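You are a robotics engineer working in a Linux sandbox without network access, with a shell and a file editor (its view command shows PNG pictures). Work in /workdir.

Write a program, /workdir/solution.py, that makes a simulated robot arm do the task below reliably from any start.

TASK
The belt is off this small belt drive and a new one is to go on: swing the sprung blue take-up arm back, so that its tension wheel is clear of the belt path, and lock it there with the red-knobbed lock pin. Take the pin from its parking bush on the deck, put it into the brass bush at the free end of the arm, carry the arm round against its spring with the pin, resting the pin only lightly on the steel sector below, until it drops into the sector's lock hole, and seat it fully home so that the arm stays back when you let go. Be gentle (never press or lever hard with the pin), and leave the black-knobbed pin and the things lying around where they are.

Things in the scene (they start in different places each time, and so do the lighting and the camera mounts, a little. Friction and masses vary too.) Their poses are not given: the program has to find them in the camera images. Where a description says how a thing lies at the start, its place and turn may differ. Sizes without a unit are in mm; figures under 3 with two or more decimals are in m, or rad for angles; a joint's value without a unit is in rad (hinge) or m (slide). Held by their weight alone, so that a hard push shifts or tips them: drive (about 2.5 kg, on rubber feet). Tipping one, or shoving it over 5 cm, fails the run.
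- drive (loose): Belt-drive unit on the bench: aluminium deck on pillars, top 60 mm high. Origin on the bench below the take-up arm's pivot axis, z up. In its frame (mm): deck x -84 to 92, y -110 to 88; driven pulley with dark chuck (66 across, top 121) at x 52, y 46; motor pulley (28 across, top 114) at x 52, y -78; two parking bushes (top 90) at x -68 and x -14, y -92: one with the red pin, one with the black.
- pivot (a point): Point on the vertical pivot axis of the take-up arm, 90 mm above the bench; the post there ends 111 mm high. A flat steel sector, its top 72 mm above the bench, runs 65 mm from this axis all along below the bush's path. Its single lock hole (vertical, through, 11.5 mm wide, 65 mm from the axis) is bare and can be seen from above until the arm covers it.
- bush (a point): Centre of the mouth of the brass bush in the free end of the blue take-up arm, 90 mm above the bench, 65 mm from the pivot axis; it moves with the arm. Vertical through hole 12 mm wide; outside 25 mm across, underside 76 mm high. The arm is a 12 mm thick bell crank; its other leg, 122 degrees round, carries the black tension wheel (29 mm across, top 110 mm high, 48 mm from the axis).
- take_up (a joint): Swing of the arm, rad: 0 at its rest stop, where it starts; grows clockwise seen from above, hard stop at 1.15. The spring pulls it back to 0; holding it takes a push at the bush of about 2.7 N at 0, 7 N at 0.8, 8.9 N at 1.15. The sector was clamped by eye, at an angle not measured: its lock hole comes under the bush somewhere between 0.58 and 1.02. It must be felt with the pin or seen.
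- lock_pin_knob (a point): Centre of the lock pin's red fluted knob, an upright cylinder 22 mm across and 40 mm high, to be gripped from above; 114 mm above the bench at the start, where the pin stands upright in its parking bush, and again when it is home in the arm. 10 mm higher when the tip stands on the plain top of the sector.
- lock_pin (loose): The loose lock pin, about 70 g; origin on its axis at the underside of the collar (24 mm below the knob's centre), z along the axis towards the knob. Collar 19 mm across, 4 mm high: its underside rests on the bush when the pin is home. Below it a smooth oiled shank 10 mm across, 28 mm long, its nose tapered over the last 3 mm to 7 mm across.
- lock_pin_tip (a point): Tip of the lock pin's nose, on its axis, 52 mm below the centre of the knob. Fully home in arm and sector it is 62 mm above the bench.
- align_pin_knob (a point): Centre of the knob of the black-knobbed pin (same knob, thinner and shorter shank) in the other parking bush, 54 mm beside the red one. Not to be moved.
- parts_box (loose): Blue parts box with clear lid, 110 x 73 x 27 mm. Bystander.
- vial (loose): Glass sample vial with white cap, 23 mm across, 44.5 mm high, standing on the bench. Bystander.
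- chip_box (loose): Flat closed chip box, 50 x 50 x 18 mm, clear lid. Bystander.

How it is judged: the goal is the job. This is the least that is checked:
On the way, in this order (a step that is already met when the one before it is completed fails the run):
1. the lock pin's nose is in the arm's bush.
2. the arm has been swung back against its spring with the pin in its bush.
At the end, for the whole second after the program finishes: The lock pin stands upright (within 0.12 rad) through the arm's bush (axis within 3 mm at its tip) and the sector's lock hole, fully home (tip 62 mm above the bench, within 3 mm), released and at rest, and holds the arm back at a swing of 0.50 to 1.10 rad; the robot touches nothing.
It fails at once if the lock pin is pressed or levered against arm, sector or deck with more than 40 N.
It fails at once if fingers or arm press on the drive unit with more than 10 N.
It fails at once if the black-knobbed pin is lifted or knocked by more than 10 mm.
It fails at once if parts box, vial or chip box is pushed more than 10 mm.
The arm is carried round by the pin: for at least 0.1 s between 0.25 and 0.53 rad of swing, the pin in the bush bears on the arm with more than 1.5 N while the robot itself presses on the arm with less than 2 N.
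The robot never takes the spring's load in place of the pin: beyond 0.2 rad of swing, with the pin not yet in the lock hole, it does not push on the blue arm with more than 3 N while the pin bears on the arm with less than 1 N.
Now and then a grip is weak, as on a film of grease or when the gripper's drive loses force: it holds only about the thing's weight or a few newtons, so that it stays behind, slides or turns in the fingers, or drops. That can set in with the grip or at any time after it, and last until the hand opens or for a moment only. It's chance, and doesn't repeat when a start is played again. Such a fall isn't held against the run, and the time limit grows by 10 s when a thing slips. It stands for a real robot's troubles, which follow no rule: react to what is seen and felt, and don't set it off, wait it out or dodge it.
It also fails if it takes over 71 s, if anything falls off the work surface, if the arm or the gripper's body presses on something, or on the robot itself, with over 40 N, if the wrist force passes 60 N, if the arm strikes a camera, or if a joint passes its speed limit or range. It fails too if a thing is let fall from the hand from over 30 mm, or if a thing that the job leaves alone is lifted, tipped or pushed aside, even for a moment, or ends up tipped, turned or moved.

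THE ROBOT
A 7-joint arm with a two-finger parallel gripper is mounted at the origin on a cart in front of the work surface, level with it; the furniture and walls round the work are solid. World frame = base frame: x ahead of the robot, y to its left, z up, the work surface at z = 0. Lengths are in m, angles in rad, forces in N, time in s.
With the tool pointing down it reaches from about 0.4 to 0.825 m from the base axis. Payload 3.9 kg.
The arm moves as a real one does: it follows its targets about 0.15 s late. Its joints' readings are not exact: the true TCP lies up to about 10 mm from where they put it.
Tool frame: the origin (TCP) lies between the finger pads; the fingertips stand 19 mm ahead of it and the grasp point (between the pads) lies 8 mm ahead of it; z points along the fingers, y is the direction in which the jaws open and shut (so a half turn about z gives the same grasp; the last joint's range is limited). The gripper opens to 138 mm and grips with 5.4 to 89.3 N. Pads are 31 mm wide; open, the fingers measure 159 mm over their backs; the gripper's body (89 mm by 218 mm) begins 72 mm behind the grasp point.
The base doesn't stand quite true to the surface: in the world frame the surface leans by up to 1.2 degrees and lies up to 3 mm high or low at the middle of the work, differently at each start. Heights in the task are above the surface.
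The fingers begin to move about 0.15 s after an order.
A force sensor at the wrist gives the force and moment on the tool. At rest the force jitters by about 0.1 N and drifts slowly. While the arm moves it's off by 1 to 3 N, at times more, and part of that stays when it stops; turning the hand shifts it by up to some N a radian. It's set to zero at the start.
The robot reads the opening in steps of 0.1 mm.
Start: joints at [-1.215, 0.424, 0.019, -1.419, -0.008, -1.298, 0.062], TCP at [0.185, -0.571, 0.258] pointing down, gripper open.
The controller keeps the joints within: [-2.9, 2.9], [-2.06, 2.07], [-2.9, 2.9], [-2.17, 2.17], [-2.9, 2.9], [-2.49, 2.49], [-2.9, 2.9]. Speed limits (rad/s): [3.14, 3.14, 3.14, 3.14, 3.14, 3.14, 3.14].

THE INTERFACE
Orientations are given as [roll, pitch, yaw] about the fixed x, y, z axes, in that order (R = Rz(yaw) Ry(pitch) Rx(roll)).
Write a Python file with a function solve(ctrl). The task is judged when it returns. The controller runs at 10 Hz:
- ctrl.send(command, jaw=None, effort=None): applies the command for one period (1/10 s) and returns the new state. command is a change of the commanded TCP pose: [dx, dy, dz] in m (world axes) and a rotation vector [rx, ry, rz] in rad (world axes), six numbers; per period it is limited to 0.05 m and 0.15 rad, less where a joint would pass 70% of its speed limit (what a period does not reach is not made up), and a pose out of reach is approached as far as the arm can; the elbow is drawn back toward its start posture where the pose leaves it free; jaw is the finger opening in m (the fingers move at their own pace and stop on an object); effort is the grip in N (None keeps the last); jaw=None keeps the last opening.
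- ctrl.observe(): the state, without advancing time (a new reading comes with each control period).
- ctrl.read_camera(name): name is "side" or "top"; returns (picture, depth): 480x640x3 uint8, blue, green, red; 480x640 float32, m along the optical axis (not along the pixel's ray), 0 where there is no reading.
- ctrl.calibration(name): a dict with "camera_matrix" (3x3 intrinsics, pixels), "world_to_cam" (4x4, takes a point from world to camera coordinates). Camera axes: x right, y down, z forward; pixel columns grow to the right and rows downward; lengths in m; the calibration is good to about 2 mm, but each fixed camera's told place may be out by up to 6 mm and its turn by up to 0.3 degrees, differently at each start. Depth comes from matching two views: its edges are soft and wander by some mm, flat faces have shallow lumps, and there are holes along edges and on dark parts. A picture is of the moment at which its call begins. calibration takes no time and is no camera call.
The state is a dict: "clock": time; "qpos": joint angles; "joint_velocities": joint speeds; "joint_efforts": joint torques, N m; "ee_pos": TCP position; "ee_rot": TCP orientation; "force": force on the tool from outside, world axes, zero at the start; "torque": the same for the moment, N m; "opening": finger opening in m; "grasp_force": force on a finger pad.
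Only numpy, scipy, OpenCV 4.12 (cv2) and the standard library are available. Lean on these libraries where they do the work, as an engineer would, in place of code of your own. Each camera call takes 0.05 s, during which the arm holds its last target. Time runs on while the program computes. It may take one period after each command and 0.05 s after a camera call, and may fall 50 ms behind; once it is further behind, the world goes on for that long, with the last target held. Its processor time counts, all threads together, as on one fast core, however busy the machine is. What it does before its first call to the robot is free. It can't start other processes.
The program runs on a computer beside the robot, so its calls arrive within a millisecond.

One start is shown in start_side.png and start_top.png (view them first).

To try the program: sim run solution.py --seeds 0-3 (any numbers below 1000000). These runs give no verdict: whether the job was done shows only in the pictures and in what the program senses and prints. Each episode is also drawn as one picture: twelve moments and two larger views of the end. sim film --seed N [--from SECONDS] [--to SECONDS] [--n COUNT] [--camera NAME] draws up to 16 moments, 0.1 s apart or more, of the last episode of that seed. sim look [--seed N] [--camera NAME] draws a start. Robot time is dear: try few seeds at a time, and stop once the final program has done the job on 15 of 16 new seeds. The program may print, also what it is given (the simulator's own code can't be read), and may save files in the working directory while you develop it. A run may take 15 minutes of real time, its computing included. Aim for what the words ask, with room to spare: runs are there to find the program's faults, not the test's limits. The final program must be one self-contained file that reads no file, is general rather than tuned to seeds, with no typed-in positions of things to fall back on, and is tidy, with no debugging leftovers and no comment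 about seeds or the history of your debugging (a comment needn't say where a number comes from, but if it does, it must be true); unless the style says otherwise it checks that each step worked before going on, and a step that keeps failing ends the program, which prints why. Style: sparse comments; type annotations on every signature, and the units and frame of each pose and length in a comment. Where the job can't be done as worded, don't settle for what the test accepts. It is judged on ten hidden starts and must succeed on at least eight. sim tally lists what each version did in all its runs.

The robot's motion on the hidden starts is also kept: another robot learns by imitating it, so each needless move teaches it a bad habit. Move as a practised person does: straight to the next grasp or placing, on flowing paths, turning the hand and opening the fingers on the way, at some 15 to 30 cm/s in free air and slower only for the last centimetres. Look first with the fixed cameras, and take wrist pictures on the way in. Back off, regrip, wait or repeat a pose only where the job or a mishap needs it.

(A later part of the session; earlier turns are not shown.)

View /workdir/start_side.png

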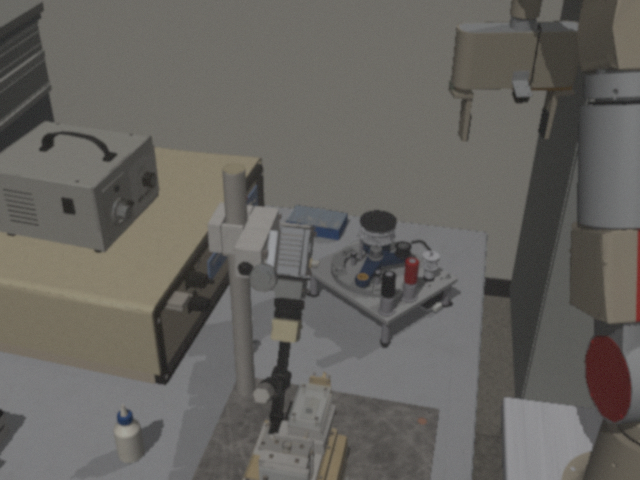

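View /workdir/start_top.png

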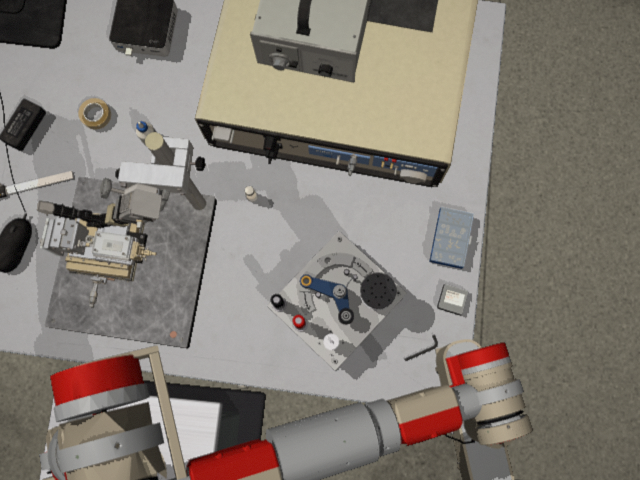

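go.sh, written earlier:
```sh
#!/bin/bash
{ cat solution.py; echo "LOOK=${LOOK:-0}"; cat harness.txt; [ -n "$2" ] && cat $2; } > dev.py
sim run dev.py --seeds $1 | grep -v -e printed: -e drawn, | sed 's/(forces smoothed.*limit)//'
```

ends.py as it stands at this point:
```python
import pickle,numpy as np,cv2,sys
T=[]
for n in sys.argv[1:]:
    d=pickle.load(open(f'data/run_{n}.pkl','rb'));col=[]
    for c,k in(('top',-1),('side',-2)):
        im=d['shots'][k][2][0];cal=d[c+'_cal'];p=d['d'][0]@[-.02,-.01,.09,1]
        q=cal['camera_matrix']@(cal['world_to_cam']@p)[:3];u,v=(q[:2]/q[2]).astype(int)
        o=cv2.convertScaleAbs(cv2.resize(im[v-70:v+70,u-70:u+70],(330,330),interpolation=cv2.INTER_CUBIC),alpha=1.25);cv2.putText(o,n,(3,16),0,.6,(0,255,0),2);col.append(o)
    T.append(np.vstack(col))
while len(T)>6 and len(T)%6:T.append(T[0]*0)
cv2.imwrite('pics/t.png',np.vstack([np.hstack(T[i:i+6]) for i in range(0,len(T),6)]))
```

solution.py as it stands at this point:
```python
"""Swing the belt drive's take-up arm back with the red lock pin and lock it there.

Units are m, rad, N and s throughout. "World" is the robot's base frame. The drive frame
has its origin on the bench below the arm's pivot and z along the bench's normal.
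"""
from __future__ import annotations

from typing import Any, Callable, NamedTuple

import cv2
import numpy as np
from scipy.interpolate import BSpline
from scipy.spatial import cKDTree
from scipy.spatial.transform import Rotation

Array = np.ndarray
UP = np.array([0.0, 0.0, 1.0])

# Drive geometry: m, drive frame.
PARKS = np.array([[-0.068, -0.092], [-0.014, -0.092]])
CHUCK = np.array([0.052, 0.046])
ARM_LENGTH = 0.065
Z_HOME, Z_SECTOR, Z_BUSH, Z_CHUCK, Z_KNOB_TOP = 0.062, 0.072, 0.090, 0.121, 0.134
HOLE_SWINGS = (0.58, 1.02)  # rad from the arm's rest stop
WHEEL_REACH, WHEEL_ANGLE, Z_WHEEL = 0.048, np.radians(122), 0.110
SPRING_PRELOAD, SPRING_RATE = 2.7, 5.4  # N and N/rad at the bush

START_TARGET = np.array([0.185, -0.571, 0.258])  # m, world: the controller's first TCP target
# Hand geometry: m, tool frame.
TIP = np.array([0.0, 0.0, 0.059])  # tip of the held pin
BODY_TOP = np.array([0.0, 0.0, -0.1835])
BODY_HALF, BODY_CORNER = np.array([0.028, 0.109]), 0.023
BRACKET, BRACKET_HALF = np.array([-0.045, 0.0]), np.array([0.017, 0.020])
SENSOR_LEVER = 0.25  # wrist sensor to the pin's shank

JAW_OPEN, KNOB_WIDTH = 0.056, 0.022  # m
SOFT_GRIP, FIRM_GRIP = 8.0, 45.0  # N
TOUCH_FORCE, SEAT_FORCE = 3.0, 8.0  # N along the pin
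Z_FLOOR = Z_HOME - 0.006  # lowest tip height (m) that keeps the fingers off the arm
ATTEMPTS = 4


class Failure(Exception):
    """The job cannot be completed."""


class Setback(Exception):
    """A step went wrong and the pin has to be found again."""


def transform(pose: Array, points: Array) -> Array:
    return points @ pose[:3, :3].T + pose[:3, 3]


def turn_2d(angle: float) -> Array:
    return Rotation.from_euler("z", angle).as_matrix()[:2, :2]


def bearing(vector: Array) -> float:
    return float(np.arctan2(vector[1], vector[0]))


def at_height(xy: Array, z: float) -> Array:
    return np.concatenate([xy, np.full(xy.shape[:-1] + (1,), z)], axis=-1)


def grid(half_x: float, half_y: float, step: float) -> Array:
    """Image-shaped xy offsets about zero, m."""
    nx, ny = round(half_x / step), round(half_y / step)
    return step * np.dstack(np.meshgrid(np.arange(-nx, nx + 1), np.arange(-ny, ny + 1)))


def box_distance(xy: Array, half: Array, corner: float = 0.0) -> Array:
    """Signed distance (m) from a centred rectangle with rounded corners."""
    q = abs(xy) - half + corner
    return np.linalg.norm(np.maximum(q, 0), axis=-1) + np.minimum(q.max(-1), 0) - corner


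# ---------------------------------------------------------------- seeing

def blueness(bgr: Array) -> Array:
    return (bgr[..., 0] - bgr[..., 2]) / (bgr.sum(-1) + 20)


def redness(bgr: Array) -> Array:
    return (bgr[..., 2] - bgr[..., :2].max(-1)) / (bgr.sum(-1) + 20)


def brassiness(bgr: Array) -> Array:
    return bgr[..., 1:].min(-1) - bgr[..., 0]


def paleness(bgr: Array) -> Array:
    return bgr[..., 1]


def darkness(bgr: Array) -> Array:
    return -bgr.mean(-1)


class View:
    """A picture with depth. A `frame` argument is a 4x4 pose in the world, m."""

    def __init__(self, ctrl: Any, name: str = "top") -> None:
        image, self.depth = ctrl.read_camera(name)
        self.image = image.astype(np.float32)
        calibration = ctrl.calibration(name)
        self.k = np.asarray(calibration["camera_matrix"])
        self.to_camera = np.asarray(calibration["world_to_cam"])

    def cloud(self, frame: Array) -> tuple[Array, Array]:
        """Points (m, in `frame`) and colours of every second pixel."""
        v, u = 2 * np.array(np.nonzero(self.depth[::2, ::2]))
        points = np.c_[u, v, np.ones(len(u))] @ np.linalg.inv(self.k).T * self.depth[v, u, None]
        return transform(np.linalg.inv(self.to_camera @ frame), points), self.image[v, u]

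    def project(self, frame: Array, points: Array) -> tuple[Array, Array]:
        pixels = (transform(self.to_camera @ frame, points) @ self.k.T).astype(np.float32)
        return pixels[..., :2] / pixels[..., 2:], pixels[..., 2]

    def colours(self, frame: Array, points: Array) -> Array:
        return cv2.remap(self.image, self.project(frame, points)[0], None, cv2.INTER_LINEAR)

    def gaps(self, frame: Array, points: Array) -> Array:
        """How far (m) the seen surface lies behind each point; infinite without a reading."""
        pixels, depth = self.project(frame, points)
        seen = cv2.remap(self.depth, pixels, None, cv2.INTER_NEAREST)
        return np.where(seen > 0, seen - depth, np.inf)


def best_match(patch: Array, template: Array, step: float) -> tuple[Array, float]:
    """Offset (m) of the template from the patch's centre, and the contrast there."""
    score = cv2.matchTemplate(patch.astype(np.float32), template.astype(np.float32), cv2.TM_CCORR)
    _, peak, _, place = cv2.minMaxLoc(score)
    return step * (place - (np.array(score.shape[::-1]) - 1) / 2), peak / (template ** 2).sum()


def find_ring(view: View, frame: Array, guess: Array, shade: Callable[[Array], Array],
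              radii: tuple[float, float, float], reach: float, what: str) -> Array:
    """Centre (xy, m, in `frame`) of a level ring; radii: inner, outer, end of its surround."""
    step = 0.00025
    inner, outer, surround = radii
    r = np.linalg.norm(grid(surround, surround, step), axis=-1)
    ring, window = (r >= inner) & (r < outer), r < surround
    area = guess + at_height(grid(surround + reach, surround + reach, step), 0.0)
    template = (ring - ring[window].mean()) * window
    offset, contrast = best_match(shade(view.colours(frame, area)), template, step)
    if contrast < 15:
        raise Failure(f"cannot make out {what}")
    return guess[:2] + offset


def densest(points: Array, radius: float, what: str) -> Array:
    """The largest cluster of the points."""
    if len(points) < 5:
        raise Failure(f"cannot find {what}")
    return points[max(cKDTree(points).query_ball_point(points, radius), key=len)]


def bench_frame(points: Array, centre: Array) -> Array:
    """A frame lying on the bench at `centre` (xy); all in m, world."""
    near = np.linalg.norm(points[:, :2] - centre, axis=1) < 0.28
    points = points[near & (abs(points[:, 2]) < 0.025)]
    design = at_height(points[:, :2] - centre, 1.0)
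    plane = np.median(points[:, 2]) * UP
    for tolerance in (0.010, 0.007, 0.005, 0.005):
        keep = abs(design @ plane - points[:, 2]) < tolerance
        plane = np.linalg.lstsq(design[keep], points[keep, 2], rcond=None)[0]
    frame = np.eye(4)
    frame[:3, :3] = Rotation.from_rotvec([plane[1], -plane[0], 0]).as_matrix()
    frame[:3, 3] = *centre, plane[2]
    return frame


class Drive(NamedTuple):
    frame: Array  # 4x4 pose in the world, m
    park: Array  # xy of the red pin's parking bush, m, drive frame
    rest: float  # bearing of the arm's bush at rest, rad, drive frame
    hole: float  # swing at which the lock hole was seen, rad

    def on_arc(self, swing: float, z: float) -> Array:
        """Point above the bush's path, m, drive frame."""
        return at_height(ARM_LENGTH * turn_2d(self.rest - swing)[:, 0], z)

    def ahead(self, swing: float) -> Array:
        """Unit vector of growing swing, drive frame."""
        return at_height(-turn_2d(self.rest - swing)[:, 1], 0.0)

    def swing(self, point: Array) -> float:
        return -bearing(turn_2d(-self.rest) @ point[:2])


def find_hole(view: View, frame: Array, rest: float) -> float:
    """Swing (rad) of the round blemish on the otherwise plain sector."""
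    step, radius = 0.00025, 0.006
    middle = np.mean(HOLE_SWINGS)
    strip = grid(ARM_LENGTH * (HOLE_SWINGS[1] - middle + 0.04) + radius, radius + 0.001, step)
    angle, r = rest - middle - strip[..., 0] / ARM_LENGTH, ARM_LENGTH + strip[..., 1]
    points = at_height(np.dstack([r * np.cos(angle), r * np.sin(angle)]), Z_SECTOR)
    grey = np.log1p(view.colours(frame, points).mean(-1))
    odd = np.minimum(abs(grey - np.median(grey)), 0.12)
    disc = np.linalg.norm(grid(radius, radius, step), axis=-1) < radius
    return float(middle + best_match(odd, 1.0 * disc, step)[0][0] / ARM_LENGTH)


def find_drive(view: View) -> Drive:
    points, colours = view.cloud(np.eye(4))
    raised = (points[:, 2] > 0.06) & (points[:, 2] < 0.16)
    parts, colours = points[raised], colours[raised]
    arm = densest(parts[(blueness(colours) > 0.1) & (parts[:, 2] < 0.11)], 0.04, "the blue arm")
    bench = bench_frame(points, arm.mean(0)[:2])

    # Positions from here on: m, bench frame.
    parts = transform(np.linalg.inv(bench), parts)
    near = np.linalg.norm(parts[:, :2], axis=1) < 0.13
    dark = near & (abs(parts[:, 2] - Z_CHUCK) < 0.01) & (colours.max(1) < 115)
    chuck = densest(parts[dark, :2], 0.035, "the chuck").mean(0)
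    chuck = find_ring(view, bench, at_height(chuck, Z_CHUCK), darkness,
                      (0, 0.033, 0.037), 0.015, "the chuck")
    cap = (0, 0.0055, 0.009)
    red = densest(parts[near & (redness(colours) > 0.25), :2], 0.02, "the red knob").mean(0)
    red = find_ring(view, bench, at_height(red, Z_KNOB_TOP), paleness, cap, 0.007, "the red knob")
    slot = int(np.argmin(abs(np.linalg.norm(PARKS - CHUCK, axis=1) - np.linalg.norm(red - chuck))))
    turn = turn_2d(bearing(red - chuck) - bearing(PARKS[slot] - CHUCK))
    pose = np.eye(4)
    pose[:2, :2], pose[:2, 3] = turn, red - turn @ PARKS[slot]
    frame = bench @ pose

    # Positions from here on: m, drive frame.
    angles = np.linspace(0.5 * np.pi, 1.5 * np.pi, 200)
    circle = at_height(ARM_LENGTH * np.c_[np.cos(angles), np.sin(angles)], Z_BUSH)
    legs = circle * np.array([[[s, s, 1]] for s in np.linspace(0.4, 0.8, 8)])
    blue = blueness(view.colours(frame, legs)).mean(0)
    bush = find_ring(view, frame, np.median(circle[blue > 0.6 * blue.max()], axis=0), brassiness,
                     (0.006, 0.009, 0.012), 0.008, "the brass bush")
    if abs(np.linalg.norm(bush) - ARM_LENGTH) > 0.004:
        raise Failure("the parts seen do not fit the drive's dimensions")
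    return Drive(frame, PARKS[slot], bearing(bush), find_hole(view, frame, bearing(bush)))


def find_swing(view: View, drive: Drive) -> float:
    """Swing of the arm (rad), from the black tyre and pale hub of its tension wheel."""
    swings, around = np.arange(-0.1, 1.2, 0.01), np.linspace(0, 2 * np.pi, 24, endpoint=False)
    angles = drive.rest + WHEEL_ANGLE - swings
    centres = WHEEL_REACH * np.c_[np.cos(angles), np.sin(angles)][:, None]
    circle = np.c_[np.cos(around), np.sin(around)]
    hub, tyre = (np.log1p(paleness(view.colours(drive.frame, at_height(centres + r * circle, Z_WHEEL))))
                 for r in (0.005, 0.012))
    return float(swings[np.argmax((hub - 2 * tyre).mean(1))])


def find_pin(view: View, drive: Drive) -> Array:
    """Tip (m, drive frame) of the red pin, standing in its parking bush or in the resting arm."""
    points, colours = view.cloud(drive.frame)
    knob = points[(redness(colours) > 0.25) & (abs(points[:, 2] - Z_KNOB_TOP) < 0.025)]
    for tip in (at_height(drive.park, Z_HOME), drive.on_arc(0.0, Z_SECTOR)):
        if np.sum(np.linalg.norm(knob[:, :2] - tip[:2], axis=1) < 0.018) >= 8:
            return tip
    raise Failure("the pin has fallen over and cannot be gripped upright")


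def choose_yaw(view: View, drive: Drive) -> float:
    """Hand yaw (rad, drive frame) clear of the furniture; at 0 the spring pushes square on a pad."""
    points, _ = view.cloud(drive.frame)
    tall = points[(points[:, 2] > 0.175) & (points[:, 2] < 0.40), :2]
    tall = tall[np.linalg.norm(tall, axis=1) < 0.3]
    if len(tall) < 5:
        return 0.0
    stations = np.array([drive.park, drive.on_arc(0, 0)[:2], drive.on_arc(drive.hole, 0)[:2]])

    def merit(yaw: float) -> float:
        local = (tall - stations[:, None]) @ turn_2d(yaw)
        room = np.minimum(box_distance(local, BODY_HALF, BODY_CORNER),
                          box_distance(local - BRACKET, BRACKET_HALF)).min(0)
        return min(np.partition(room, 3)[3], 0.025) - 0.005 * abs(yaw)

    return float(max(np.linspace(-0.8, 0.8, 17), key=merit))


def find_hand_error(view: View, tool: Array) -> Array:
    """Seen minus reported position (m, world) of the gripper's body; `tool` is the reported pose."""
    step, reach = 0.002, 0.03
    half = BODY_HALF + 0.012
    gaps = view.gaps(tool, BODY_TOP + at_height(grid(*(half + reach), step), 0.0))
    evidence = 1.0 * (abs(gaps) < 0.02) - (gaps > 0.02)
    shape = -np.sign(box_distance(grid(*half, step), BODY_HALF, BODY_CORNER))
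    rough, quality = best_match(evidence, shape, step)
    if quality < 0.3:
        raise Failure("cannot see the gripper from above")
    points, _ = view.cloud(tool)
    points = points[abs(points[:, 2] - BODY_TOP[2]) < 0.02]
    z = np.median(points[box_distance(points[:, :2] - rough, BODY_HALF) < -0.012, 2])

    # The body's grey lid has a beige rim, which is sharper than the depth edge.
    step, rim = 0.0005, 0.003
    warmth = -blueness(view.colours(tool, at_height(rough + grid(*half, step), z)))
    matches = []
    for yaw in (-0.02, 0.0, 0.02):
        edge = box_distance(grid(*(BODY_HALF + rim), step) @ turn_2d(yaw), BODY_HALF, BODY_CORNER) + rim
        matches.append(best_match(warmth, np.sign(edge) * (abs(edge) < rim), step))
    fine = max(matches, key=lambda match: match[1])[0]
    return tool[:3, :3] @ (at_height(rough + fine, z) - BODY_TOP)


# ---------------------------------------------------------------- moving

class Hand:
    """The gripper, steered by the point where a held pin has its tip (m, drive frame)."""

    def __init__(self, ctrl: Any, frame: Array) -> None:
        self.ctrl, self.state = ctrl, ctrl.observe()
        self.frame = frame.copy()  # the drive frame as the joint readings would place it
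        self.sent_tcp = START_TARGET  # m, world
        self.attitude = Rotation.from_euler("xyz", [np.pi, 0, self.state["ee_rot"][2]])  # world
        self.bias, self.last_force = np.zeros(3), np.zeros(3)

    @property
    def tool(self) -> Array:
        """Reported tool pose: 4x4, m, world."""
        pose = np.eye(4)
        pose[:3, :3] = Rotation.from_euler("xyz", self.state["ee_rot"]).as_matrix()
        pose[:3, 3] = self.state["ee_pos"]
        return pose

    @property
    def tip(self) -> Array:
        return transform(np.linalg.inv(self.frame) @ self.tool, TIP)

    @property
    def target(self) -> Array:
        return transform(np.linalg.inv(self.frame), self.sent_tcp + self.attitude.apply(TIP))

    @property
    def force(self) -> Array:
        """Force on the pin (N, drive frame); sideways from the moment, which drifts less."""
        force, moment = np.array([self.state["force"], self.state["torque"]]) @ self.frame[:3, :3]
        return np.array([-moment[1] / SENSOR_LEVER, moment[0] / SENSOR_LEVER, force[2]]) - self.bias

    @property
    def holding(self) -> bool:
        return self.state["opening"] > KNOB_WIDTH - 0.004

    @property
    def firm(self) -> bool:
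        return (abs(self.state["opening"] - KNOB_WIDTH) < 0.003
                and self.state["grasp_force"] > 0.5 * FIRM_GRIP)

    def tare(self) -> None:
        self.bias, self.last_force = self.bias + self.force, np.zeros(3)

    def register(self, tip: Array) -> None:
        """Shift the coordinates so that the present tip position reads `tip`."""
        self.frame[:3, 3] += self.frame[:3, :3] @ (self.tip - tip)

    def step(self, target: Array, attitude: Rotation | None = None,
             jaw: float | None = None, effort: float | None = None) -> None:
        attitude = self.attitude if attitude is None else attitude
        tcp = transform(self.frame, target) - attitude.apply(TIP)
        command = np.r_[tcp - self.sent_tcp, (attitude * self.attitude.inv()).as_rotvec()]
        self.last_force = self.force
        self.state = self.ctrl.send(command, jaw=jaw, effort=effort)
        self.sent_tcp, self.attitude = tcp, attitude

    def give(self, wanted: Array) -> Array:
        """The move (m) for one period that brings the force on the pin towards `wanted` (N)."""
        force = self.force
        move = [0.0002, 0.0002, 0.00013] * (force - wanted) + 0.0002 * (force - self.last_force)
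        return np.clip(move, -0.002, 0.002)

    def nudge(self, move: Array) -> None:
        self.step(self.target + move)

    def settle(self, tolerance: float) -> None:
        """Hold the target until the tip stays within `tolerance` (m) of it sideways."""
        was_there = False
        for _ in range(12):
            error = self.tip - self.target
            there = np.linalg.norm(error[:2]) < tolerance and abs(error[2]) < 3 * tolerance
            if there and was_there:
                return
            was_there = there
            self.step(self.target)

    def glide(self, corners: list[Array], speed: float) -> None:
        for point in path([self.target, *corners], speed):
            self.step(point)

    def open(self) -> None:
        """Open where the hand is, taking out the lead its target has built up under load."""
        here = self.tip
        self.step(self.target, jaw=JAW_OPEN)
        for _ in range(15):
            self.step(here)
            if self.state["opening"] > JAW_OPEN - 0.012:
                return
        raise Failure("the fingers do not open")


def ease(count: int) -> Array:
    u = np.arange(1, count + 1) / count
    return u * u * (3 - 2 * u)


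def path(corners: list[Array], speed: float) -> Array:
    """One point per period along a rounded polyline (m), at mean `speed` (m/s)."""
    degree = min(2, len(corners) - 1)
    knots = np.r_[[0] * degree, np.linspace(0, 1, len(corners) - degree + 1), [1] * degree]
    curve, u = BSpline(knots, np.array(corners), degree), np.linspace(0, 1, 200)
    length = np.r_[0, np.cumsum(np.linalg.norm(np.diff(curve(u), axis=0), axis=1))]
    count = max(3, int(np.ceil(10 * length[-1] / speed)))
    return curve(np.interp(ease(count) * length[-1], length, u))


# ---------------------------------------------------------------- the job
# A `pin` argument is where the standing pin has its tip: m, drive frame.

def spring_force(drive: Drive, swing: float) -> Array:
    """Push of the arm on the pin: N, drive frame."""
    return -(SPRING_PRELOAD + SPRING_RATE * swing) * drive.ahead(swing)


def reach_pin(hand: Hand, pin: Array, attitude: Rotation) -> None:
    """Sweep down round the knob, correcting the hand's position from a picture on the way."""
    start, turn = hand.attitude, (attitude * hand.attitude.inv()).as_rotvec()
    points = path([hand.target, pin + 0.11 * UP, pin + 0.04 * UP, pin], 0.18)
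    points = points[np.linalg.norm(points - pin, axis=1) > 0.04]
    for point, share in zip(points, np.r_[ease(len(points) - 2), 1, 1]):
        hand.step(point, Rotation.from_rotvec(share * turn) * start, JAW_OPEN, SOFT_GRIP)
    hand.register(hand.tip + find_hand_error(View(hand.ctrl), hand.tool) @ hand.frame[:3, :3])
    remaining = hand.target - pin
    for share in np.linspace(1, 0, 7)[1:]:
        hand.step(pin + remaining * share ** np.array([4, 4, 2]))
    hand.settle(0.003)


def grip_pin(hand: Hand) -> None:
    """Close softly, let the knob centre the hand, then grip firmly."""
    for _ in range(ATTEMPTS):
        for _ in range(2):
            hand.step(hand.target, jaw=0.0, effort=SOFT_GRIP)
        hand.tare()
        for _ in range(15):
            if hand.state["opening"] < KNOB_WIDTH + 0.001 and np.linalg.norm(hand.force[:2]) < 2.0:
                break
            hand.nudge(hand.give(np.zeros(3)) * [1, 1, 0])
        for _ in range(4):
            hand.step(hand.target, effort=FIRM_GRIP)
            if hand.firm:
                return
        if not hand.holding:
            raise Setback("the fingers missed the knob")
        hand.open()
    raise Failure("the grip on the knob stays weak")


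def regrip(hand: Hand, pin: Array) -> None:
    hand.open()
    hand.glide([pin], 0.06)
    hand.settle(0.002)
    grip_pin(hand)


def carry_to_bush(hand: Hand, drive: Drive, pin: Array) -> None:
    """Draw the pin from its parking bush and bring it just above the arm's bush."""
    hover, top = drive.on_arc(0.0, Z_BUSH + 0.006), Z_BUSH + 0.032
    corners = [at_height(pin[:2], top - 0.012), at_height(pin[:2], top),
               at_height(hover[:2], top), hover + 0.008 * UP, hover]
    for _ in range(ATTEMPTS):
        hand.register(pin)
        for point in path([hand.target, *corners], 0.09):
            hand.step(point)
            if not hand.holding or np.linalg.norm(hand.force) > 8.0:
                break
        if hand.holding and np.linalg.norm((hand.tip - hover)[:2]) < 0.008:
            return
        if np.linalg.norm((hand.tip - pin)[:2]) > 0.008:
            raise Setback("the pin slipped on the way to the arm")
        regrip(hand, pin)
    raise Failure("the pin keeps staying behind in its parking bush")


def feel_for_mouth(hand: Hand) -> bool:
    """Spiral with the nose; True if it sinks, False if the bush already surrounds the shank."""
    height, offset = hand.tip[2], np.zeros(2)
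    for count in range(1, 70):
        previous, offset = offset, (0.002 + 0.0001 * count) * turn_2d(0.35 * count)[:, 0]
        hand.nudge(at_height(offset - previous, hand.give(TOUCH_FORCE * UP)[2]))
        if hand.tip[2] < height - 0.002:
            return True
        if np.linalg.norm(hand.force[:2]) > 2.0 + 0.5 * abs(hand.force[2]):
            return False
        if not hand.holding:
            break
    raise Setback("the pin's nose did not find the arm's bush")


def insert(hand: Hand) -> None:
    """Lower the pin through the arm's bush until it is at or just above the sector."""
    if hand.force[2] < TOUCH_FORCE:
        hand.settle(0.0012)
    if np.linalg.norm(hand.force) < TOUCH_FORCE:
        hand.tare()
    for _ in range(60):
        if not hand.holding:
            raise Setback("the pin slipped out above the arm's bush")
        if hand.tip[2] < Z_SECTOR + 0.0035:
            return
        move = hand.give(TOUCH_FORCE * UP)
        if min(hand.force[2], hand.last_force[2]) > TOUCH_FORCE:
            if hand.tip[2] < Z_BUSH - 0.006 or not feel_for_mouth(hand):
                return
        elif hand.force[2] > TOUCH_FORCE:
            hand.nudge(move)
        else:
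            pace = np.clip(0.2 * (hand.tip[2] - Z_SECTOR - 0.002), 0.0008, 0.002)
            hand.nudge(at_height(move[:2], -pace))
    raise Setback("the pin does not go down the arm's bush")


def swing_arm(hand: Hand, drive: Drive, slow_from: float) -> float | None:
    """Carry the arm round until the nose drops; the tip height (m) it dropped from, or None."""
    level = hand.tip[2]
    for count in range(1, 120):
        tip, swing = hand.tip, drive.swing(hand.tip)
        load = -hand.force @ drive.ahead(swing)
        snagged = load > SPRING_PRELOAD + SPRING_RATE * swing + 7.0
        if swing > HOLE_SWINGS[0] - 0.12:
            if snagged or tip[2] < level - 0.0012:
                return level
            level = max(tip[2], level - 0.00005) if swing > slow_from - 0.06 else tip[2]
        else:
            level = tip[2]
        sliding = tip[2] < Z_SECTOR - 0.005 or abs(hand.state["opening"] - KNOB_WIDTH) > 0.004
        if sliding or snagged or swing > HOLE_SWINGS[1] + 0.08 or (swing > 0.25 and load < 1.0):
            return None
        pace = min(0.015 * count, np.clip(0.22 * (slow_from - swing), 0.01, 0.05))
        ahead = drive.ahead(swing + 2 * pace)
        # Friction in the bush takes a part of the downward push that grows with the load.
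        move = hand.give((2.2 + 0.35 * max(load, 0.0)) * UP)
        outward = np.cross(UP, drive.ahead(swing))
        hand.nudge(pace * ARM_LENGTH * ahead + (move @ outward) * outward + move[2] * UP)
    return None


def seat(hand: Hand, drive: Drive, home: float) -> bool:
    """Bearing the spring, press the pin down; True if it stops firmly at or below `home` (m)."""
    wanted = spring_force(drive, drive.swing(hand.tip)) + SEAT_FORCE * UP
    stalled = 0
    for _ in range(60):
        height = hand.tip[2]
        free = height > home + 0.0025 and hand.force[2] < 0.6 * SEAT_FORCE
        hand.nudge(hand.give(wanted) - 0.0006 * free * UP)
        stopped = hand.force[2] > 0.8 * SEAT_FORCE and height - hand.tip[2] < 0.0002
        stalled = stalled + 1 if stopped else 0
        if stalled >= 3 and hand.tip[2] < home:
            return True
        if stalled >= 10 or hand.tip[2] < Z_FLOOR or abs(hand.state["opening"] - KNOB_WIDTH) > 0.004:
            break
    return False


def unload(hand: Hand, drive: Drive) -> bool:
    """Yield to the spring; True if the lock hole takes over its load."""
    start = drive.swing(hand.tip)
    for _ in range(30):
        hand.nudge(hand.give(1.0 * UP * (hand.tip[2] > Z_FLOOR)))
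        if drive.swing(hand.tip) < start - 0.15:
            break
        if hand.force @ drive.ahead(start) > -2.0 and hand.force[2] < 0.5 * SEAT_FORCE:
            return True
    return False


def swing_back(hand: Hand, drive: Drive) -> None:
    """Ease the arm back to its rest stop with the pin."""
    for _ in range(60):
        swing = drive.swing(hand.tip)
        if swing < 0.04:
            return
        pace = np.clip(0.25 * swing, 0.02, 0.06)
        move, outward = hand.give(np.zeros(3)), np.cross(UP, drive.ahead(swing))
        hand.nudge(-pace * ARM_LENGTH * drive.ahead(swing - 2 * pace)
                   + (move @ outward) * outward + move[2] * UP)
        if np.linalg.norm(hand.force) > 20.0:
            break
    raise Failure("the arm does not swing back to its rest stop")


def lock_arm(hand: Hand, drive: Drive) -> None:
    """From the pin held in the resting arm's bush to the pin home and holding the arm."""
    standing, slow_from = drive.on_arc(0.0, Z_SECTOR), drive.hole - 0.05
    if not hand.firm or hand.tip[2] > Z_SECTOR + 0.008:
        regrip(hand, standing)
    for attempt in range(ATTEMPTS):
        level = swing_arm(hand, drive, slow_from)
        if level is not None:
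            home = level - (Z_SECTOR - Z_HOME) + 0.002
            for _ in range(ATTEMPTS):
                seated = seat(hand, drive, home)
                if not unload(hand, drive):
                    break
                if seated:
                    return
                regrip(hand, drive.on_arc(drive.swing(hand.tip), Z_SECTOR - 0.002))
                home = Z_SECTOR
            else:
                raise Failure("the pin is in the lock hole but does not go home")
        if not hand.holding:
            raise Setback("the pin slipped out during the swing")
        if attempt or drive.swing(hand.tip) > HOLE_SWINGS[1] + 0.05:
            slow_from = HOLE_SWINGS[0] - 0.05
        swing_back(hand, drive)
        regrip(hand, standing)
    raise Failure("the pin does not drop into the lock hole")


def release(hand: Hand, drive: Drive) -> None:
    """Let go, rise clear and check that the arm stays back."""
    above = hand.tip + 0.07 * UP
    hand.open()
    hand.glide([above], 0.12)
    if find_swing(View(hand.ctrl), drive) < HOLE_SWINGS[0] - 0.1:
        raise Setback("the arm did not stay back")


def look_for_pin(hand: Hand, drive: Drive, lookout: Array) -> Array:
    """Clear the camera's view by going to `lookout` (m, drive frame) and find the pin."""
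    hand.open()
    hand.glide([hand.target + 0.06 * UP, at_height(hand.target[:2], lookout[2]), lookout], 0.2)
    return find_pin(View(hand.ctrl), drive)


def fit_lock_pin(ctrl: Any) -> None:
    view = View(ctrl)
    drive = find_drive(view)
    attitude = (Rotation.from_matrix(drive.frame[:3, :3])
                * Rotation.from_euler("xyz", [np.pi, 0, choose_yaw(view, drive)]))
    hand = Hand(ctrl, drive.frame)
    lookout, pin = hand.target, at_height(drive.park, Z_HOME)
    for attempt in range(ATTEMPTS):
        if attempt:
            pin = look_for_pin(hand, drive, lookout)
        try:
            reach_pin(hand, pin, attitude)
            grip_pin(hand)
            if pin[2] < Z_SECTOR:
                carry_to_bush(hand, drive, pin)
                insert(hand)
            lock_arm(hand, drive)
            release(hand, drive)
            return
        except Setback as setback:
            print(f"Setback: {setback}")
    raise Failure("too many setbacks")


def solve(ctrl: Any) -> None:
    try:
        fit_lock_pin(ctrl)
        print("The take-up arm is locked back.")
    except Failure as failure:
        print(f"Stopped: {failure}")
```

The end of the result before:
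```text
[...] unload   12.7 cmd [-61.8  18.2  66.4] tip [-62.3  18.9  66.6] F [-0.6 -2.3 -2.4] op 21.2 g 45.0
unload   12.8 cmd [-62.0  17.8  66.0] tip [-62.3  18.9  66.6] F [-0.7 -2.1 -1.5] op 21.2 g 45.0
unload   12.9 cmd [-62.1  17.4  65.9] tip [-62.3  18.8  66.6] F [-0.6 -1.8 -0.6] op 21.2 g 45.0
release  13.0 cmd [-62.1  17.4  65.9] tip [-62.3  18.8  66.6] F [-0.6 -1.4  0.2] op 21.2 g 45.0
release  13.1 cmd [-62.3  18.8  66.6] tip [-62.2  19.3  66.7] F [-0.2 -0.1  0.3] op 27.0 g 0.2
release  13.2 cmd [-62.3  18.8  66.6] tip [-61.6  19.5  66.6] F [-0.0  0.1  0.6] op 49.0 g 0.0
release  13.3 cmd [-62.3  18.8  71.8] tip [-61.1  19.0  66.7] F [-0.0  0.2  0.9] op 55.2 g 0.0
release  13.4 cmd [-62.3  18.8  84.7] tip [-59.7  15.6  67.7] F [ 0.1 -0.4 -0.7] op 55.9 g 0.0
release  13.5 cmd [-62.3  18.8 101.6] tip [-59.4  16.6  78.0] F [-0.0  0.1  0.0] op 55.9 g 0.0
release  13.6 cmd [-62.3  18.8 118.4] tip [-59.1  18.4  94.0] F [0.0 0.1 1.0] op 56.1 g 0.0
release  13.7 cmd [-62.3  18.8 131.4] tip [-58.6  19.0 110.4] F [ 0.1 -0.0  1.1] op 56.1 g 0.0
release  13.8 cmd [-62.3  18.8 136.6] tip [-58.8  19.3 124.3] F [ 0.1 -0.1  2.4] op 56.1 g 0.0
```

```bash
cd /workdir; python3 - <<'E'
s=open('solution.py').read()
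def R(a,b):
    global s
    assert s.count(a)==1,a
    s=s.replace(a,b)
def F(name,nxt,new):
    global s
    s=s[:s.index('def '+name+'(')]+new+'\n\n'+s[s.index('def '+nxt+'('):]
R("> 0.5 * FIRM_GRIP","> 0.8 * FIRM_GRIP")
R('''            hand.step(point)
            if not hand.holding or np.linalg.norm(hand.force) > 8.0:
                break
''','''            hand.step(point)
            if not hand.firm and point[2] < Z_BUSH - 0.004:
                hand.glide([pin], 0.06)
                hand.settle(0.002)
                break
            if not hand.holding or np.linalg.norm(hand.force) > 10.0:
                break
''')
F('insert','swing_arm','''def insert(hand: Hand) -> None:
    """Lower the pin through the arm's bush until it touches the sector."""
    for _ in range(ATTEMPTS):
        hand.settle(0.0012)
        if hand.force[2] < 2 * TOUCH_FORCE:
            break
        hand.glide([at_height(hand.target[:2], hand.tip[2] + 0.006)], 0.04)
    hand.tare()
    for _ in range(80):
        if not hand.holding:
            raise Setback("the pin slipped out above the arm's bush")
        if hand.tip[2] < Z_SECTOR - 0.003:
            return
        if hand.force[2] < TOUCH_FORCE + 0.3 * np.linalg.norm(hand.force[:2]):
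            pace = np.clip(0.2 * (hand.tip[2] - Z_SECTOR), 0.0005, 0.002)
            hand.nudge(at_height(hand.give(np.zeros(3))[:2], -pace))
        elif hand.tip[2] < Z_BUSH - 0.006 or not feel_for_mouth(hand):
            return
    raise Setback("the pin does not go down the arm's bush")
''')
R('''            if there and was_there:
''','''            if (there and was_there) or self.force[2] > 2 * TOUCH_FORCE:
''')
R('''within `tolerance` (m) of it sideways."""''','''within `tolerance` (m) of it or meets something."""''')
R("TOUCH_FORCE, SEAT_FORCE = 3.0, 8.0","TOUCH_FORCE, SEAT_FORCE = 2.5, 8.0")
R('''    level = hand.tip[2]
    for count in range(1, 120):
''','''    level, weak = hand.tip[2], 0
    hand.nudge(0.003 * UP)  # the hand sags by about this much as it sets off sideways
    for count in range(1, 120):
''')
R('''        sliding = tip[2] < Z_SECTOR - 0.005 or abs(hand.state["opening"] - KNOB_WIDTH) > 0.004
''','''        weak = 0 if hand.firm else weak + 1
        sliding = weak > 2 or tip[2] < Z_SECTOR - 0.005
''')
R('''        if stalled >= 3 and hand.tip[2] < home:
            return True
        if stalled >= 10 or hand.tip[2] < Z_FLOOR or abs(hand.state["opening"] - KNOB_WIDTH) > 0.004:
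            break
''','''        if stalled >= 10 or hand.tip[2] < Z_FLOOR or not hand.firm:
            break
        if stalled >= 2 and hand.tip[2] < home:
            return True
''')
F('unload','swing_back','''def unload(hand: Hand, drive: Drive, press: float) -> bool:
    """Pressing down with `press` (N), yield to the spring; True if the lock hole takes its load."""
    start = drive.swing(hand.tip)
    for _ in range(30):
        hand.nudge(hand.give(press * UP * (hand.firm and hand.tip[2] > Z_FLOOR)))
        if drive.swing(hand.tip) < start - 0.15:
            break
        if hand.force @ drive.ahead(start) > -2.5 and hand.force[2] < press + 3.0:
            return True
    return False
''')
R('''                if not unload(hand, drive):
                    break
                if seated:
                    return
                regrip(hand, drive.on_arc(drive.swing(hand.tip), Z_SECTOR - 0.002))
                home = Z_SECTOR
''','''                bottom = hand.tip[2]
                if not unload(hand, drive, SEAT_FORCE if seated else 1.0):
                    break
                if not seated:
                    regrip(hand, at_height(hand.tip[:2], Z_SECTOR - 0.002))
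                    home = Z_SECTOR
                elif hand.tip[2] < bottom + 0.0008:
                    return
''')
R("if not hand.firm or hand.tip[2] > Z_SECTOR + 0.008:","if not (hand.firm and -0.003 < hand.tip[2] - Z_SECTOR < 0.008):")
open('solution.py','w').write(s)
E
cat > probe.txt <<'E'
# dev only: after the job, grip the pin again and press, to measure how far it was from home
_rel=release
def release(h,d):
    p=h.tip;_rel(h,d);regrip(h,p);z=h.tip[2];ok=seat(h,d,1.0);print('  PROBE further travel mm %.2f'%((z-h.tip[2])*1e3),ok);unload(h,d,8);_rel(h,d)
E
./go.sh 5-8 probe.txt | grep -v -e reach_pin -e release -e choose_yaw.0.0
```

```text
seed 5: ran (20.26 s, 0.06 s of it while the program computed)
  peaks : {'wrist_N': 21.01, 'joint_speed': 0.42}
    drive [ 455.5 -362.7    4.0] yaw -142 park -68 rest 205.5 hole 1.004 cpu 0.063
     handerr [ 6.4 -9.1  1.2] cpu 0.043
     grip_pin       t 4.6 tip [ -69.2 -104.2   58.9] sw -0.539 r 125.1 Fxy 13.6 Fz 0.1..17.4 op 21.2 
     carry_to_bush  t 6.2 tip [-61.2 -22.4 102.4] sw 0.095 r 65.2 Fxy 1.6 Fz -2.5..8.3 op 21.2 
     insert         t 8.3 tip [-59.0 -28.0  71.6] sw 0.003 r 65.3 Fxy 0.7 Fz -1.6..2.9 op 21.2 
     swing_arm      t 11.6 tip [-56.5  34.9  69.6] sw 0.998 r 66.4 Fxy 9.9 Fz -0.2..5.6 op 21.2 0.07085292748077196
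     seat           t 13.2 tip [-56.4  35.1  61.2] sw 1.002 r 66.4 Fxy 11.6 Fz 3.2..9.0 op 21.2 True
     unload         t 14.1 tip [-57.7  33.3  61.2] sw 0.968 r 66.6 Fxy 9.6 Fz 7.9..14.2 op 21.2 True
      find_swing 0.9399999999999996 cpu 0.000
     grip_pin       t 16.8 tip [-58.1  32.7  60.9] sw 0.958 r 66.6 Fxy 2.0 Fz -0.0..2.1 op 21.2 
     regrip         t 16.8 tip [-58.1  32.7  60.9] sw 0.958 r 66.6 Fxy 2.0 Fz -0.1..2.1 op 21.2 
     seat           t 17.1 tip [-58.0  32.7  60.6] sw 0.959 r 66.6 Fxy 3.9 Fz 2.5..10.8 op 21.2 True
      PROBE further travel mm 0.26 True
     unload         t 17.9 tip [-58.0  32.6  60.6] sw 0.957 r 66.5 Fxy 4.3 Fz 9.4..11.9 op 21.2 True
      find_swing 0.9399999999999996 cpu 0.000
    The take-up arm is locked back.
    log 9266
seed 6: ran (18.56 s, 0.06 s of it while the program computed)
  peaks : {'wrist_N': 14.71, 'joint_speed': 0.42}
    drive [ 454.7 -368.8    6.0] yaw -141 park -68 rest 205.4 hole 0.804 cpu 0.070
     handerr [6.5 3.0 2.1] cpu 0.042
     grip_pin       t 3.7 tip [-69.7 -93.1  61.4] sw -0.486 r 116.3 Fxy 0.9 Fz -1.3..-0.2 op 21.4 
     carry_to_bush  t 5.3 tip [-60.5 -21.6 102.5] sw 0.099 r 64.3 Fxy 1.3 Fz -2.2..0.4 op 21.4 
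     insert         t 8.0 tip [-59.1 -28.0  71.1] sw 0.001 r 65.4 Fxy 0.6 Fz -1.8..2.7 op 21.4 
     swing_arm      t 10.7 tip [-61.9  22.1  68.9] sw 0.786 r 65.7 Fxy 7.9 Fz 0.1..4.6 op 21.4 0.07015987858245341
     seat           t 12.2 tip [-61.6  22.7  60.5] sw 0.795 r 65.7 Fxy 10.3 Fz 2.7..9.4 op 21.4 True
     unload         t 13.0 tip [-62.5  20.6  60.5] sw 0.761 r 65.8 Fxy 8.4 Fz 7.9..15.2 op 21.4 True
      find_swing 0.6999999999999996 cpu 0.000
     grip_pin       t 15.9 tip [-62.6  19.4  59.9] sw 0.743 r 65.5 Fxy 2.9 Fz 1.1..9.1 op 21.2 
     regrip         t 15.9 tip [-62.6  19.4  59.9] sw 0.743 r 65.5 Fxy 2.9 Fz 0.7..9.1 op 21.2 
     seat           t 16.1 tip [-62.6  19.4  59.9] sw 0.743 r 65.5 Fxy 1.9 Fz 9.5..9.6 op 21.2 True
      PROBE further travel mm 0.01 True
     unload         t 16.2 tip [-62.6  19.4  59.9] sw 0.743 r 65.5 Fxy 1.9 Fz 9.5..9.5 op 21.2 True
      find_swing 0.6999999999999996 cpu 0.000
    The take-up arm is locked back.
    log 8550
seed 7: ran (20.66 s, 0.06 s of it while the program computed)
  peaks : {'wrist_N': 17.01, 'joint_speed': 0.43}
    drive [ 436.3 -369.9    6.2] yaw -129 park -14 rest 205.6 hole 0.996 cpu 0.064
     handerr [ 6.0 -0.1  3.1] cpu 0.038
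     grip_pin       t 3.2 tip [-15.5 -92.5  61.5] sw -0.959 r 93.8 Fxy 1.7 Fz -0.5..0.6 op 21.5 
     carry_to_bush  t 5.0 tip [-59.7 -21.6 101.8] sw 0.099 r 63.5 Fxy 1.3 Fz -2.3..0.6 op 21.5 
     insert         t 7.3 tip [-58.9 -27.9  70.9] sw 0.003 r 65.2 Fxy 1.0 Fz -1.4..4.9 op 21.5 
     swing_arm      t 10.7 tip [-54.8  34.5  68.5] sw 1.008 r 64.8 Fxy 10.1 Fz -0.3..6.2 op 21.6 0.06974526894534333
     seat           t 13.4 tip [-54.9  33.5  60.5] sw 0.994 r 64.3 Fxy 10.5 Fz 1.4..7.9 op 21.6 True
     unload         t 14.2 tip [-56.9  31.5  60.3] sw 0.952 r 65.1 Fxy 8.9 Fz 7.3..17.2 op 21.5 True
      find_swing 0.9199999999999996 cpu 0.000
     grip_pin       t 17.5 tip [-57.1  29.6  59.0] sw 0.924 r 64.3 Fxy 3.8 Fz 0.4..15.6 op 21.2 
     regrip         t 17.5 tip [-57.1  29.6  59.0] sw 0.924 r 64.3 Fxy 3.8 Fz -0.5..15.6 op 21.2 
     seat           t 17.7 tip [-57.1  29.6  59.0] sw 0.924 r 64.3 Fxy 1.7 Fz 15.8..15.9 op 21.2 True
      PROBE further travel mm 0.00 True
     unload         t 18.3 tip [-57.2  29.4  59.1] sw 0.922 r 64.3 Fxy 0.6 Fz 10.7..14.7 op 21.2 True
      find_swing 0.9199999999999996 cpu 0.000
    The take-up arm is locked back.
    log 0946
seed 8: ran (18.56 s, 0.06 s of it while the program computed)
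  peaks : {'wrist_N': 17.4, 'joint_speed': 0.42}
    drive [ 417.2 -374.1   -0.4] yaw -135 park -68 rest 205.0 hole 0.931 cpu 0.063
     handerr [ 7.5  3.1 -0.0] cpu 0.046
     grip_pin       t 3.5 tip [-68.2 -92.3  61.6] sw -0.497 r 114.7 Fxy 0.7 Fz -0.0..1.2 op 21.2 
     carry_to_bush  t 5.1 tip [-58.8 -23.4 102.4] sw 0.058 r 63.3 Fxy 1.4 Fz -2.3..1.1 op 21.2 
     insert         t 7.2 tip [-59.7 -27.4  71.8] sw 0.006 r 65.7 Fxy 0.8 Fz -1.3..4.0 op 21.2 
     swing_arm      t 10.2 tip [-59.6  29.9  70.0] sw 0.902 r 66.7 Fxy 9.7 Fz 0.1..5.8 op 21.2 0.07135039214200609
     seat           t 11.9 tip [-59.7  29.5  61.7] sw 0.896 r 66.6 Fxy 11.7 Fz 3.2..9.0 op 21.2 True
     unload         t 12.6 tip [-60.8  27.6  61.7] sw 0.863 r 66.8 Fxy 9.3 Fz 7.3..15.8 op 21.2 True
      find_swing 0.8199999999999995 cpu 0.000
     grip_pin       t 15.3 tip [-61.2  26.8  61.3] sw 0.850 r 66.8 Fxy 1.5 Fz 0.6..2.3 op 21.2 
     regrip         t 15.3 tip [-61.2  26.8  61.3] sw 0.850 r 66.8 Fxy 1.5 Fz 0.5..2.7 op 21.2 
     seat           t 15.6 tip [-61.1  26.9  61.0] sw 0.851 r 66.8 Fxy 3.2 Fz 2.3..11.7 op 21.2 True
      PROBE further travel mm 0.30 True
     unload         t 16.2 tip [-61.1  26.9  61.0] sw 0.851 r 66.7 Fxy 3.3 Fz 10.9..12.4 op 21.2 True
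      find_swing 0.8199999999999995 cpu 0.000
    The take-up arm is locked back.
    log 5804
4 run
```

```bash
cd /workdir; cp data/run_9266.pkl data/run_bad5.pkl; cat > t3.py <<'E'
import solution as S,pickle,glob,numpy as np,cv2
np.set_printoptions(precision=1,suppress=True)
class C:
    def __init__(s,d,k): s.d=d;s.k=k
    def read_camera(s,n): return s.d['shots'][s.k][2]
    def calibration(s,n): return s.d['top_cal']
    def observe(s): return s.d['shots'][s.k][1]
bm=S.best_match;rec=[]
def b(p,t,st):
    r=bm(p,t,st);rec.append((p,r));return r
S.best_match=b
T=[]
for f in sorted(glob.glob('data/run_*.pkl')):
    d=pickle.load(open(f,'rb'));o=f[-8:-4]
    for k in(1,-1):
        c=C(d,k);h=S.Hand(c,np.eye(4));rec.clear();v=S.View(c)
        try: e=S.find_hand_error(v,h.tool)@h.tool[:3,:3]
        except Exception as x: o+=' '+str(x);continue
        o+=' | rough %s q %.2f fine %s c %.3f'%(rec[0][1][0]*1e3,rec[0][1][1],e*1e3,max(r[1][1] for r in rec[1:]))
        if k==1 and f[-8:-4] in('bad5','8550','0946'):
            p=rec[1][0];sz=p.shape[::-1]
            T+=[cv2.cvtColor(cv2.resize((rec[0][0]*120+128).astype(np.uint8),sz),8),cv2.cvtColor(np.clip(p*1500+100,0,255).astype(np.uint8),8),v.colours(h.tool,S.at_height(rec[0][1][0]+S.grid(*(S.BODY_HALF+.012),.0005),-.1835)).astype(np.uint8)]
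cv2.imwrite('pics/t.png',np.hstack([cv2.resize(t,(161,485)) for t in T]))
E
python3 t3.py; grep -e ^seat -e ^unl data/log_0946.txt | head -36 | sed -E 's/sw .* F/F/'
```

View /workdir/pics/t.png

```text
seat     10.8 cmd [-46.5  37.8  68.2] tip [-54.6  34.6  68.3] F [-3.8 -8.4  5.0] op 21.6 g 44.3
seat     10.9 cmd [-46.4  37.4  68.0] tip [-54.5  34.6  68.0] F [-3.9 -8.4  5.5] op 21.6 g 44.3
seat     11.0 cmd [-46.3  37.1  67.8] tip [-54.5  34.6  68.0] F [-3.9 -8.4  5.2] op 21.6 g 44.3
seat     11.1 cmd [-46.3  36.8  67.4] tip [-54.5  34.6  68.0] F [-3.9 -8.5  5.2] op 21.6 g 44.3
seat     11.2 cmd [-46.2  36.5  67.0] tip [-54.5  34.6  68.0] F [-3.9 -8.5  5.3] op 21.6 g 44.3
seat     11.3 cmd [-46.1  36.1  66.7] tip [-54.5  34.6  68.0] F [-3.9 -8.5  5.3] op 21.6 g 44.3
seat     11.4 cmd [-46.0  35.8  66.3] tip [-54.5  34.6  68.0] F [-3.9 -8.8  5.7] op 21.6 g 44.3
seat     11.5 cmd [-45.9  35.4  66.1] tip [-54.5  34.7  67.9] F [-3.9 -9.3  5.7] op 21.6 g 44.4
seat     11.6 cmd [-45.8  34.8  65.8] tip [-54.4  34.7  67.9] F [-3.8 -9.8  6.1] op 21.6 g 44.4
seat     11.7 cmd [-45.7  34.1  65.6] tip [-54.4  34.8  67.8] F [-4.0 -9.7  7.1] op 21.6 g 44.4
seat     11.8 cmd [-45.7  33.5  65.7] tip [-54.5  34.5  67.2] F [-4.2 -9.3  7.5] op 21.6 g 44.4
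seat     11.9 cmd [-45.7  33.1  65.7] tip [-54.4  34.5  66.9] F [-4.3 -9.1  7.6] op 21.6 g 44.4
seat     12.0 cmd [-45.7  32.7  65.7] tip [-54.6  33.9  65.6] F [-4.6 -7.5  1.4] op 21.6 g 44.3
seat     12.1 cmd [-45.8  32.9  63.1] tip [-54.6  33.8  65.4] F [-4.8 -7.8  4.0] op 21.6 g 44.3
seat     12.2 cmd [-45.9  32.7  62.5] tip [-54.6  33.8  64.8] F [-4.8 -8.0  4.2] op 21.6 g 44.3
seat     12.3 cmd [-46.0  32.4  61.5] tip [-54.6  33.8  64.3] F [-4.9 -8.0  4.3] op 21.6 g 44.3
seat     12.4 cmd [-46.2  32.2  60.4] tip [-54.6  33.8  63.7] F [-5.0 -8.1  4.4] op 21.6 g 44.3
seat     12.5 cmd [-46.3  31.9  60.0] tip [-54.6  33.7  63.2] F [-5.1 -7.9  4.4] op 21.6 g 44.3
seat     12.6 cmd [-46.5  31.8  59.5] tip [-54.6  33.7  62.7] F [-5.2 -7.8  4.3] op 21.6 g 44.3
seat     12.7 cmd [-46.7  31.6  59.0] tip [-54.6  33.7  62.4] F [-5.2 -7.7  4.3] op 21.6 g 44.3
seat     12.8 cmd [-46.9  31.4  58.5] tip [-54.6  33.6  62.0] F [-5.3 -7.6  4.5] op 21.6 g 44.3
seat     12.9 cmd [-47.1  31.3  58.1] tip [-54.6  33.6  61.7] F [-5.4 -7.6  4.4] op 21.6 g 44.3
seat     13.0 cmd [-47.3  31.2  57.6] tip [-54.6  33.6  61.5] F [-5.4 -7.6  4.6] op 21.6 g 44.3
seat     13.1 cmd [-47.5  31.1  57.2] tip [-54.6  33.6  61.2] F [-5.5 -7.5  4.5] op 21.6 g 44.3
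seat     13.2 cmd [-47.8  31.0  56.7] tip [-54.8  33.5  60.7] F [-4.8 -7.4  4.9] op 21.6 g 44.3
seat     13.3 cmd [-47.7  30.9  56.4] tip [-54.9  33.5  60.5] F [-4.6 -7.7  6.9] op 21.6 g 44.3
seat     13.4 cmd [-47.7  30.7  56.7] tip [-54.9  33.5  60.5] F [-4.6 -7.9  7.9] op 21.6 g 44.3
unload   13.5 cmd [-48.7  29.1  56.8] tip [-55.0  33.5  60.4] F [-4.4 -7.7  9.4] op 21.6 g 44.3
unload   13.6 cmd [-49.5  27.6  57.3] tip [-55.2  33.4  60.2] F [-3.8 -7.2 13.1] op 21.6 g 44.3
unload   13.7 cmd [-50.2  26.2  58.7] tip [-55.5  33.3  60.1] F [-3.2 -6.4 17.2] op 21.5 g 44.2
unload   13.8 cmd [-50.7  25.1  60.7] tip [-56.1  32.4  60.1] F [-3.1 -5.6 13.8] op 21.5 g 44.2
unload   13.9 cmd [-51.3  24.1  60.8] tip [-56.6  31.7  60.3] F [-2.4 -3.4  8.6] op 21.5 g 44.0
unload   14.0 cmd [-51.6  23.9  59.9] tip [-56.8  31.5  60.3] F [-1.7 -2.2  7.3] op 21.5 g 44.0
unload   14.1 cmd [-51.8  23.7  59.5] tip [-56.9  31.5  60.3] F [-1.4 -2.2  8.7] op 21.5 g 44.0
unload   14.2 cmd [-52.0  23.3  59.9] tip [-56.9  31.5  60.3] F [-1.1 -2.0  9.4] op 21.5 g 44.0
seat     17.6 cmd [-56.8  28.7  61.5] tip [-57.1  29.6  59.0] F [-0.4 -1.6 15.9] op 21.2 g 45.0
```

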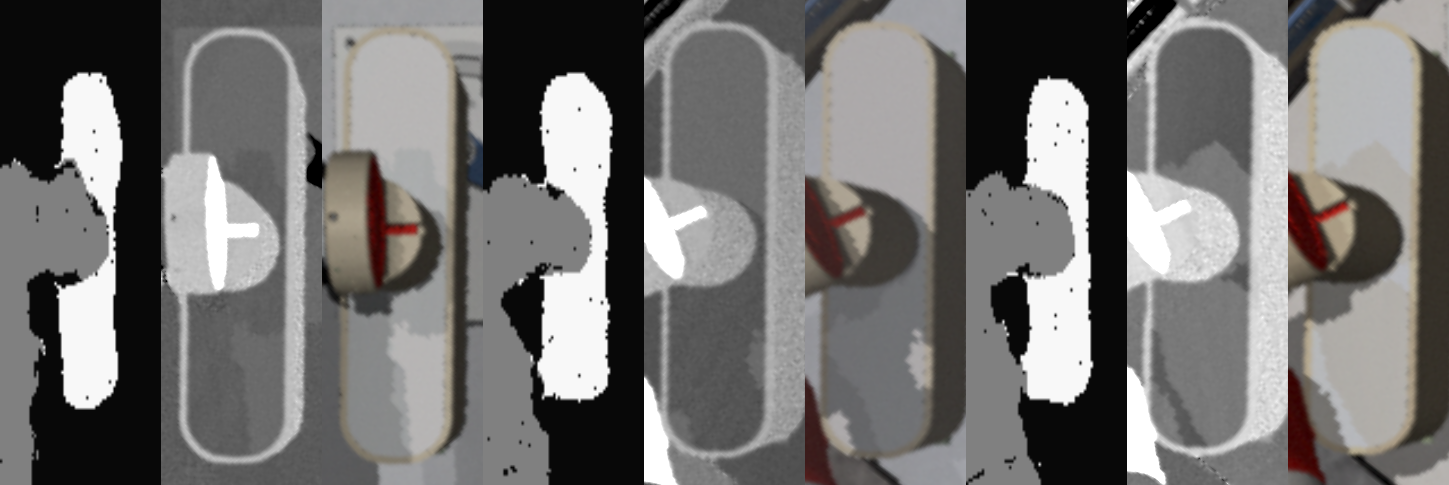

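```bash
cd /workdir; python3 - <<'E'
s=open('solution.py').read()
def R(a,b):
    global s
    assert s.count(a)==1,a
    s=s.replace(a,b)
R('''    matches = []
''','''    lid = np.median(warmth[box_distance(grid(*half, step), BODY_HALF) < -0.008])
    warmth = np.clip(warmth - lid, -0.02, 0.05)
    matches = []
''')
R("hand.nudge(hand.give(np.zeros(3)) * [1, 1, 0])","hand.nudge(hand.give(np.zeros(3)))")
R('''hand.nudge(hand.give(wanted) - 0.0006 * free * UP)''','''hand.nudge(hand.give(wanted + 0.6 * stalled * UP) - 0.0006 * free * UP)''')
R("home + 0.0025 and hand.force[2] < 0.6 * SEAT_FORCE","home + 0.003 and hand.force[2] < 0.8 * SEAT_FORCE")
R("(Z_SECTOR - Z_HOME) + 0.002","(Z_SECTOR - Z_HOME) + 0.0015")
open('solution.py','w').write(s)
E
sed -i 's/^cv2.imwrite/    print(o)\ncv2.imwrite/' t3.py; python3 t3.py
```

```text
0851 | rough [ 4. -4.] q 0.76 fine [ 2.  -4.5 -6.8] c 0.013 | rough [ 6. -4.] q 0.71 fine [ 3.  -4.5 -8. ] c 0.014
0946 | rough [ 8. -2.] q 0.67 fine [ 6.   0.  -3.1] c 0.016 | rough [10. -2.] q 0.71 fine [ 6.5 -0.5 -3.8] c 0.016
1569 | rough [ 4. -6.] q 0.74 fine [ 2.  -2.5  1. ] c 0.015 | rough [ 6. -4.] q 0.77 fine [ 2.5 -3.  -0.1] c 0.017
1595 | rough [6. 8.] q 0.72 fine [1.5 6.5 0.6] c 0.014 | rough [ 6. 10.] q 0.73 fine [2.5 5.5 0.5] c 0.016
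1826 | rough [6. 0.] q 0.72 fine [ 2.  -4.  -0.5] c 0.016 | rough [ 6. -2.] q 0.74 fine [ 3.  -4.  -2.5] c 0.016
2682 | rough [ 6. -2.] q 0.64 fine [ 1.5 -5.  -1.5] c 0.013 | rough [ 8. -6.] q 0.64 fine [ 2.  -5.5 -1.8] c 0.013
2736 | rough [12.  2.] q 0.62 fine [ 7.5 -1.   6.4] c 0.013 | rough [14.  6.] q 0.66 fine [ 8.5 -0.5  6.3] c 0.013
3230 | rough [18.  0.] q 0.71 fine [10.5 -0.   3.2] c 0.016 | rough [18.  0.] q 0.75 fine [11.5  0.5  2.7] c 0.016
4645 | rough [8. 0.] q 0.66 fine [ 4.  -1.   2.7] c 0.015 | rough [8. 0.] q 0.72 fine [ 5.5 -1.5  2.3] c 0.015
5804 | rough [12. -2.] q 0.71 fine [ 7.5 -3.   0. ] c 0.019 | rough [12.  0.] q 0.75 fine [ 8.  -3.  -0.1] c 0.017
6636 | rough [8. 2.] q 0.73 fine [ 3.5  1.  -1.1] c 0.014 | rough [8. 0.] q 0.75 fine [ 4.5  1.  -2.1] c 0.015
8331 | rough [12. -4.] q 0.74 fine [ 8.  -5.  -1.1] c 0.015 | rough [10. -6.] q 0.72 fine [ 8.5 -5.  -2.7] c 0.016
8550 | rough [10. -2.] q 0.76 fine [ 6.5 -3.  -2.2] c 0.015 | rough [10. -2.] q 0.75 fine [ 7.5 -3.  -3.5] c 0.016
9266 | rough [10.  0.] q 0.74 fine [ 7.5 -2.5 -1.3] c 0.016 | rough [14. -4.] q 0.71 fine [ 8.5 -2.  -2.6] c 0.015
bad5 | rough [10.  0.] q 0.74 fine [ 7.5 -2.5 -1.3] c 0.016 | rough [14. -4.] q 0.71 fine [ 8.5 -2.  -2.6] c 0.015
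```

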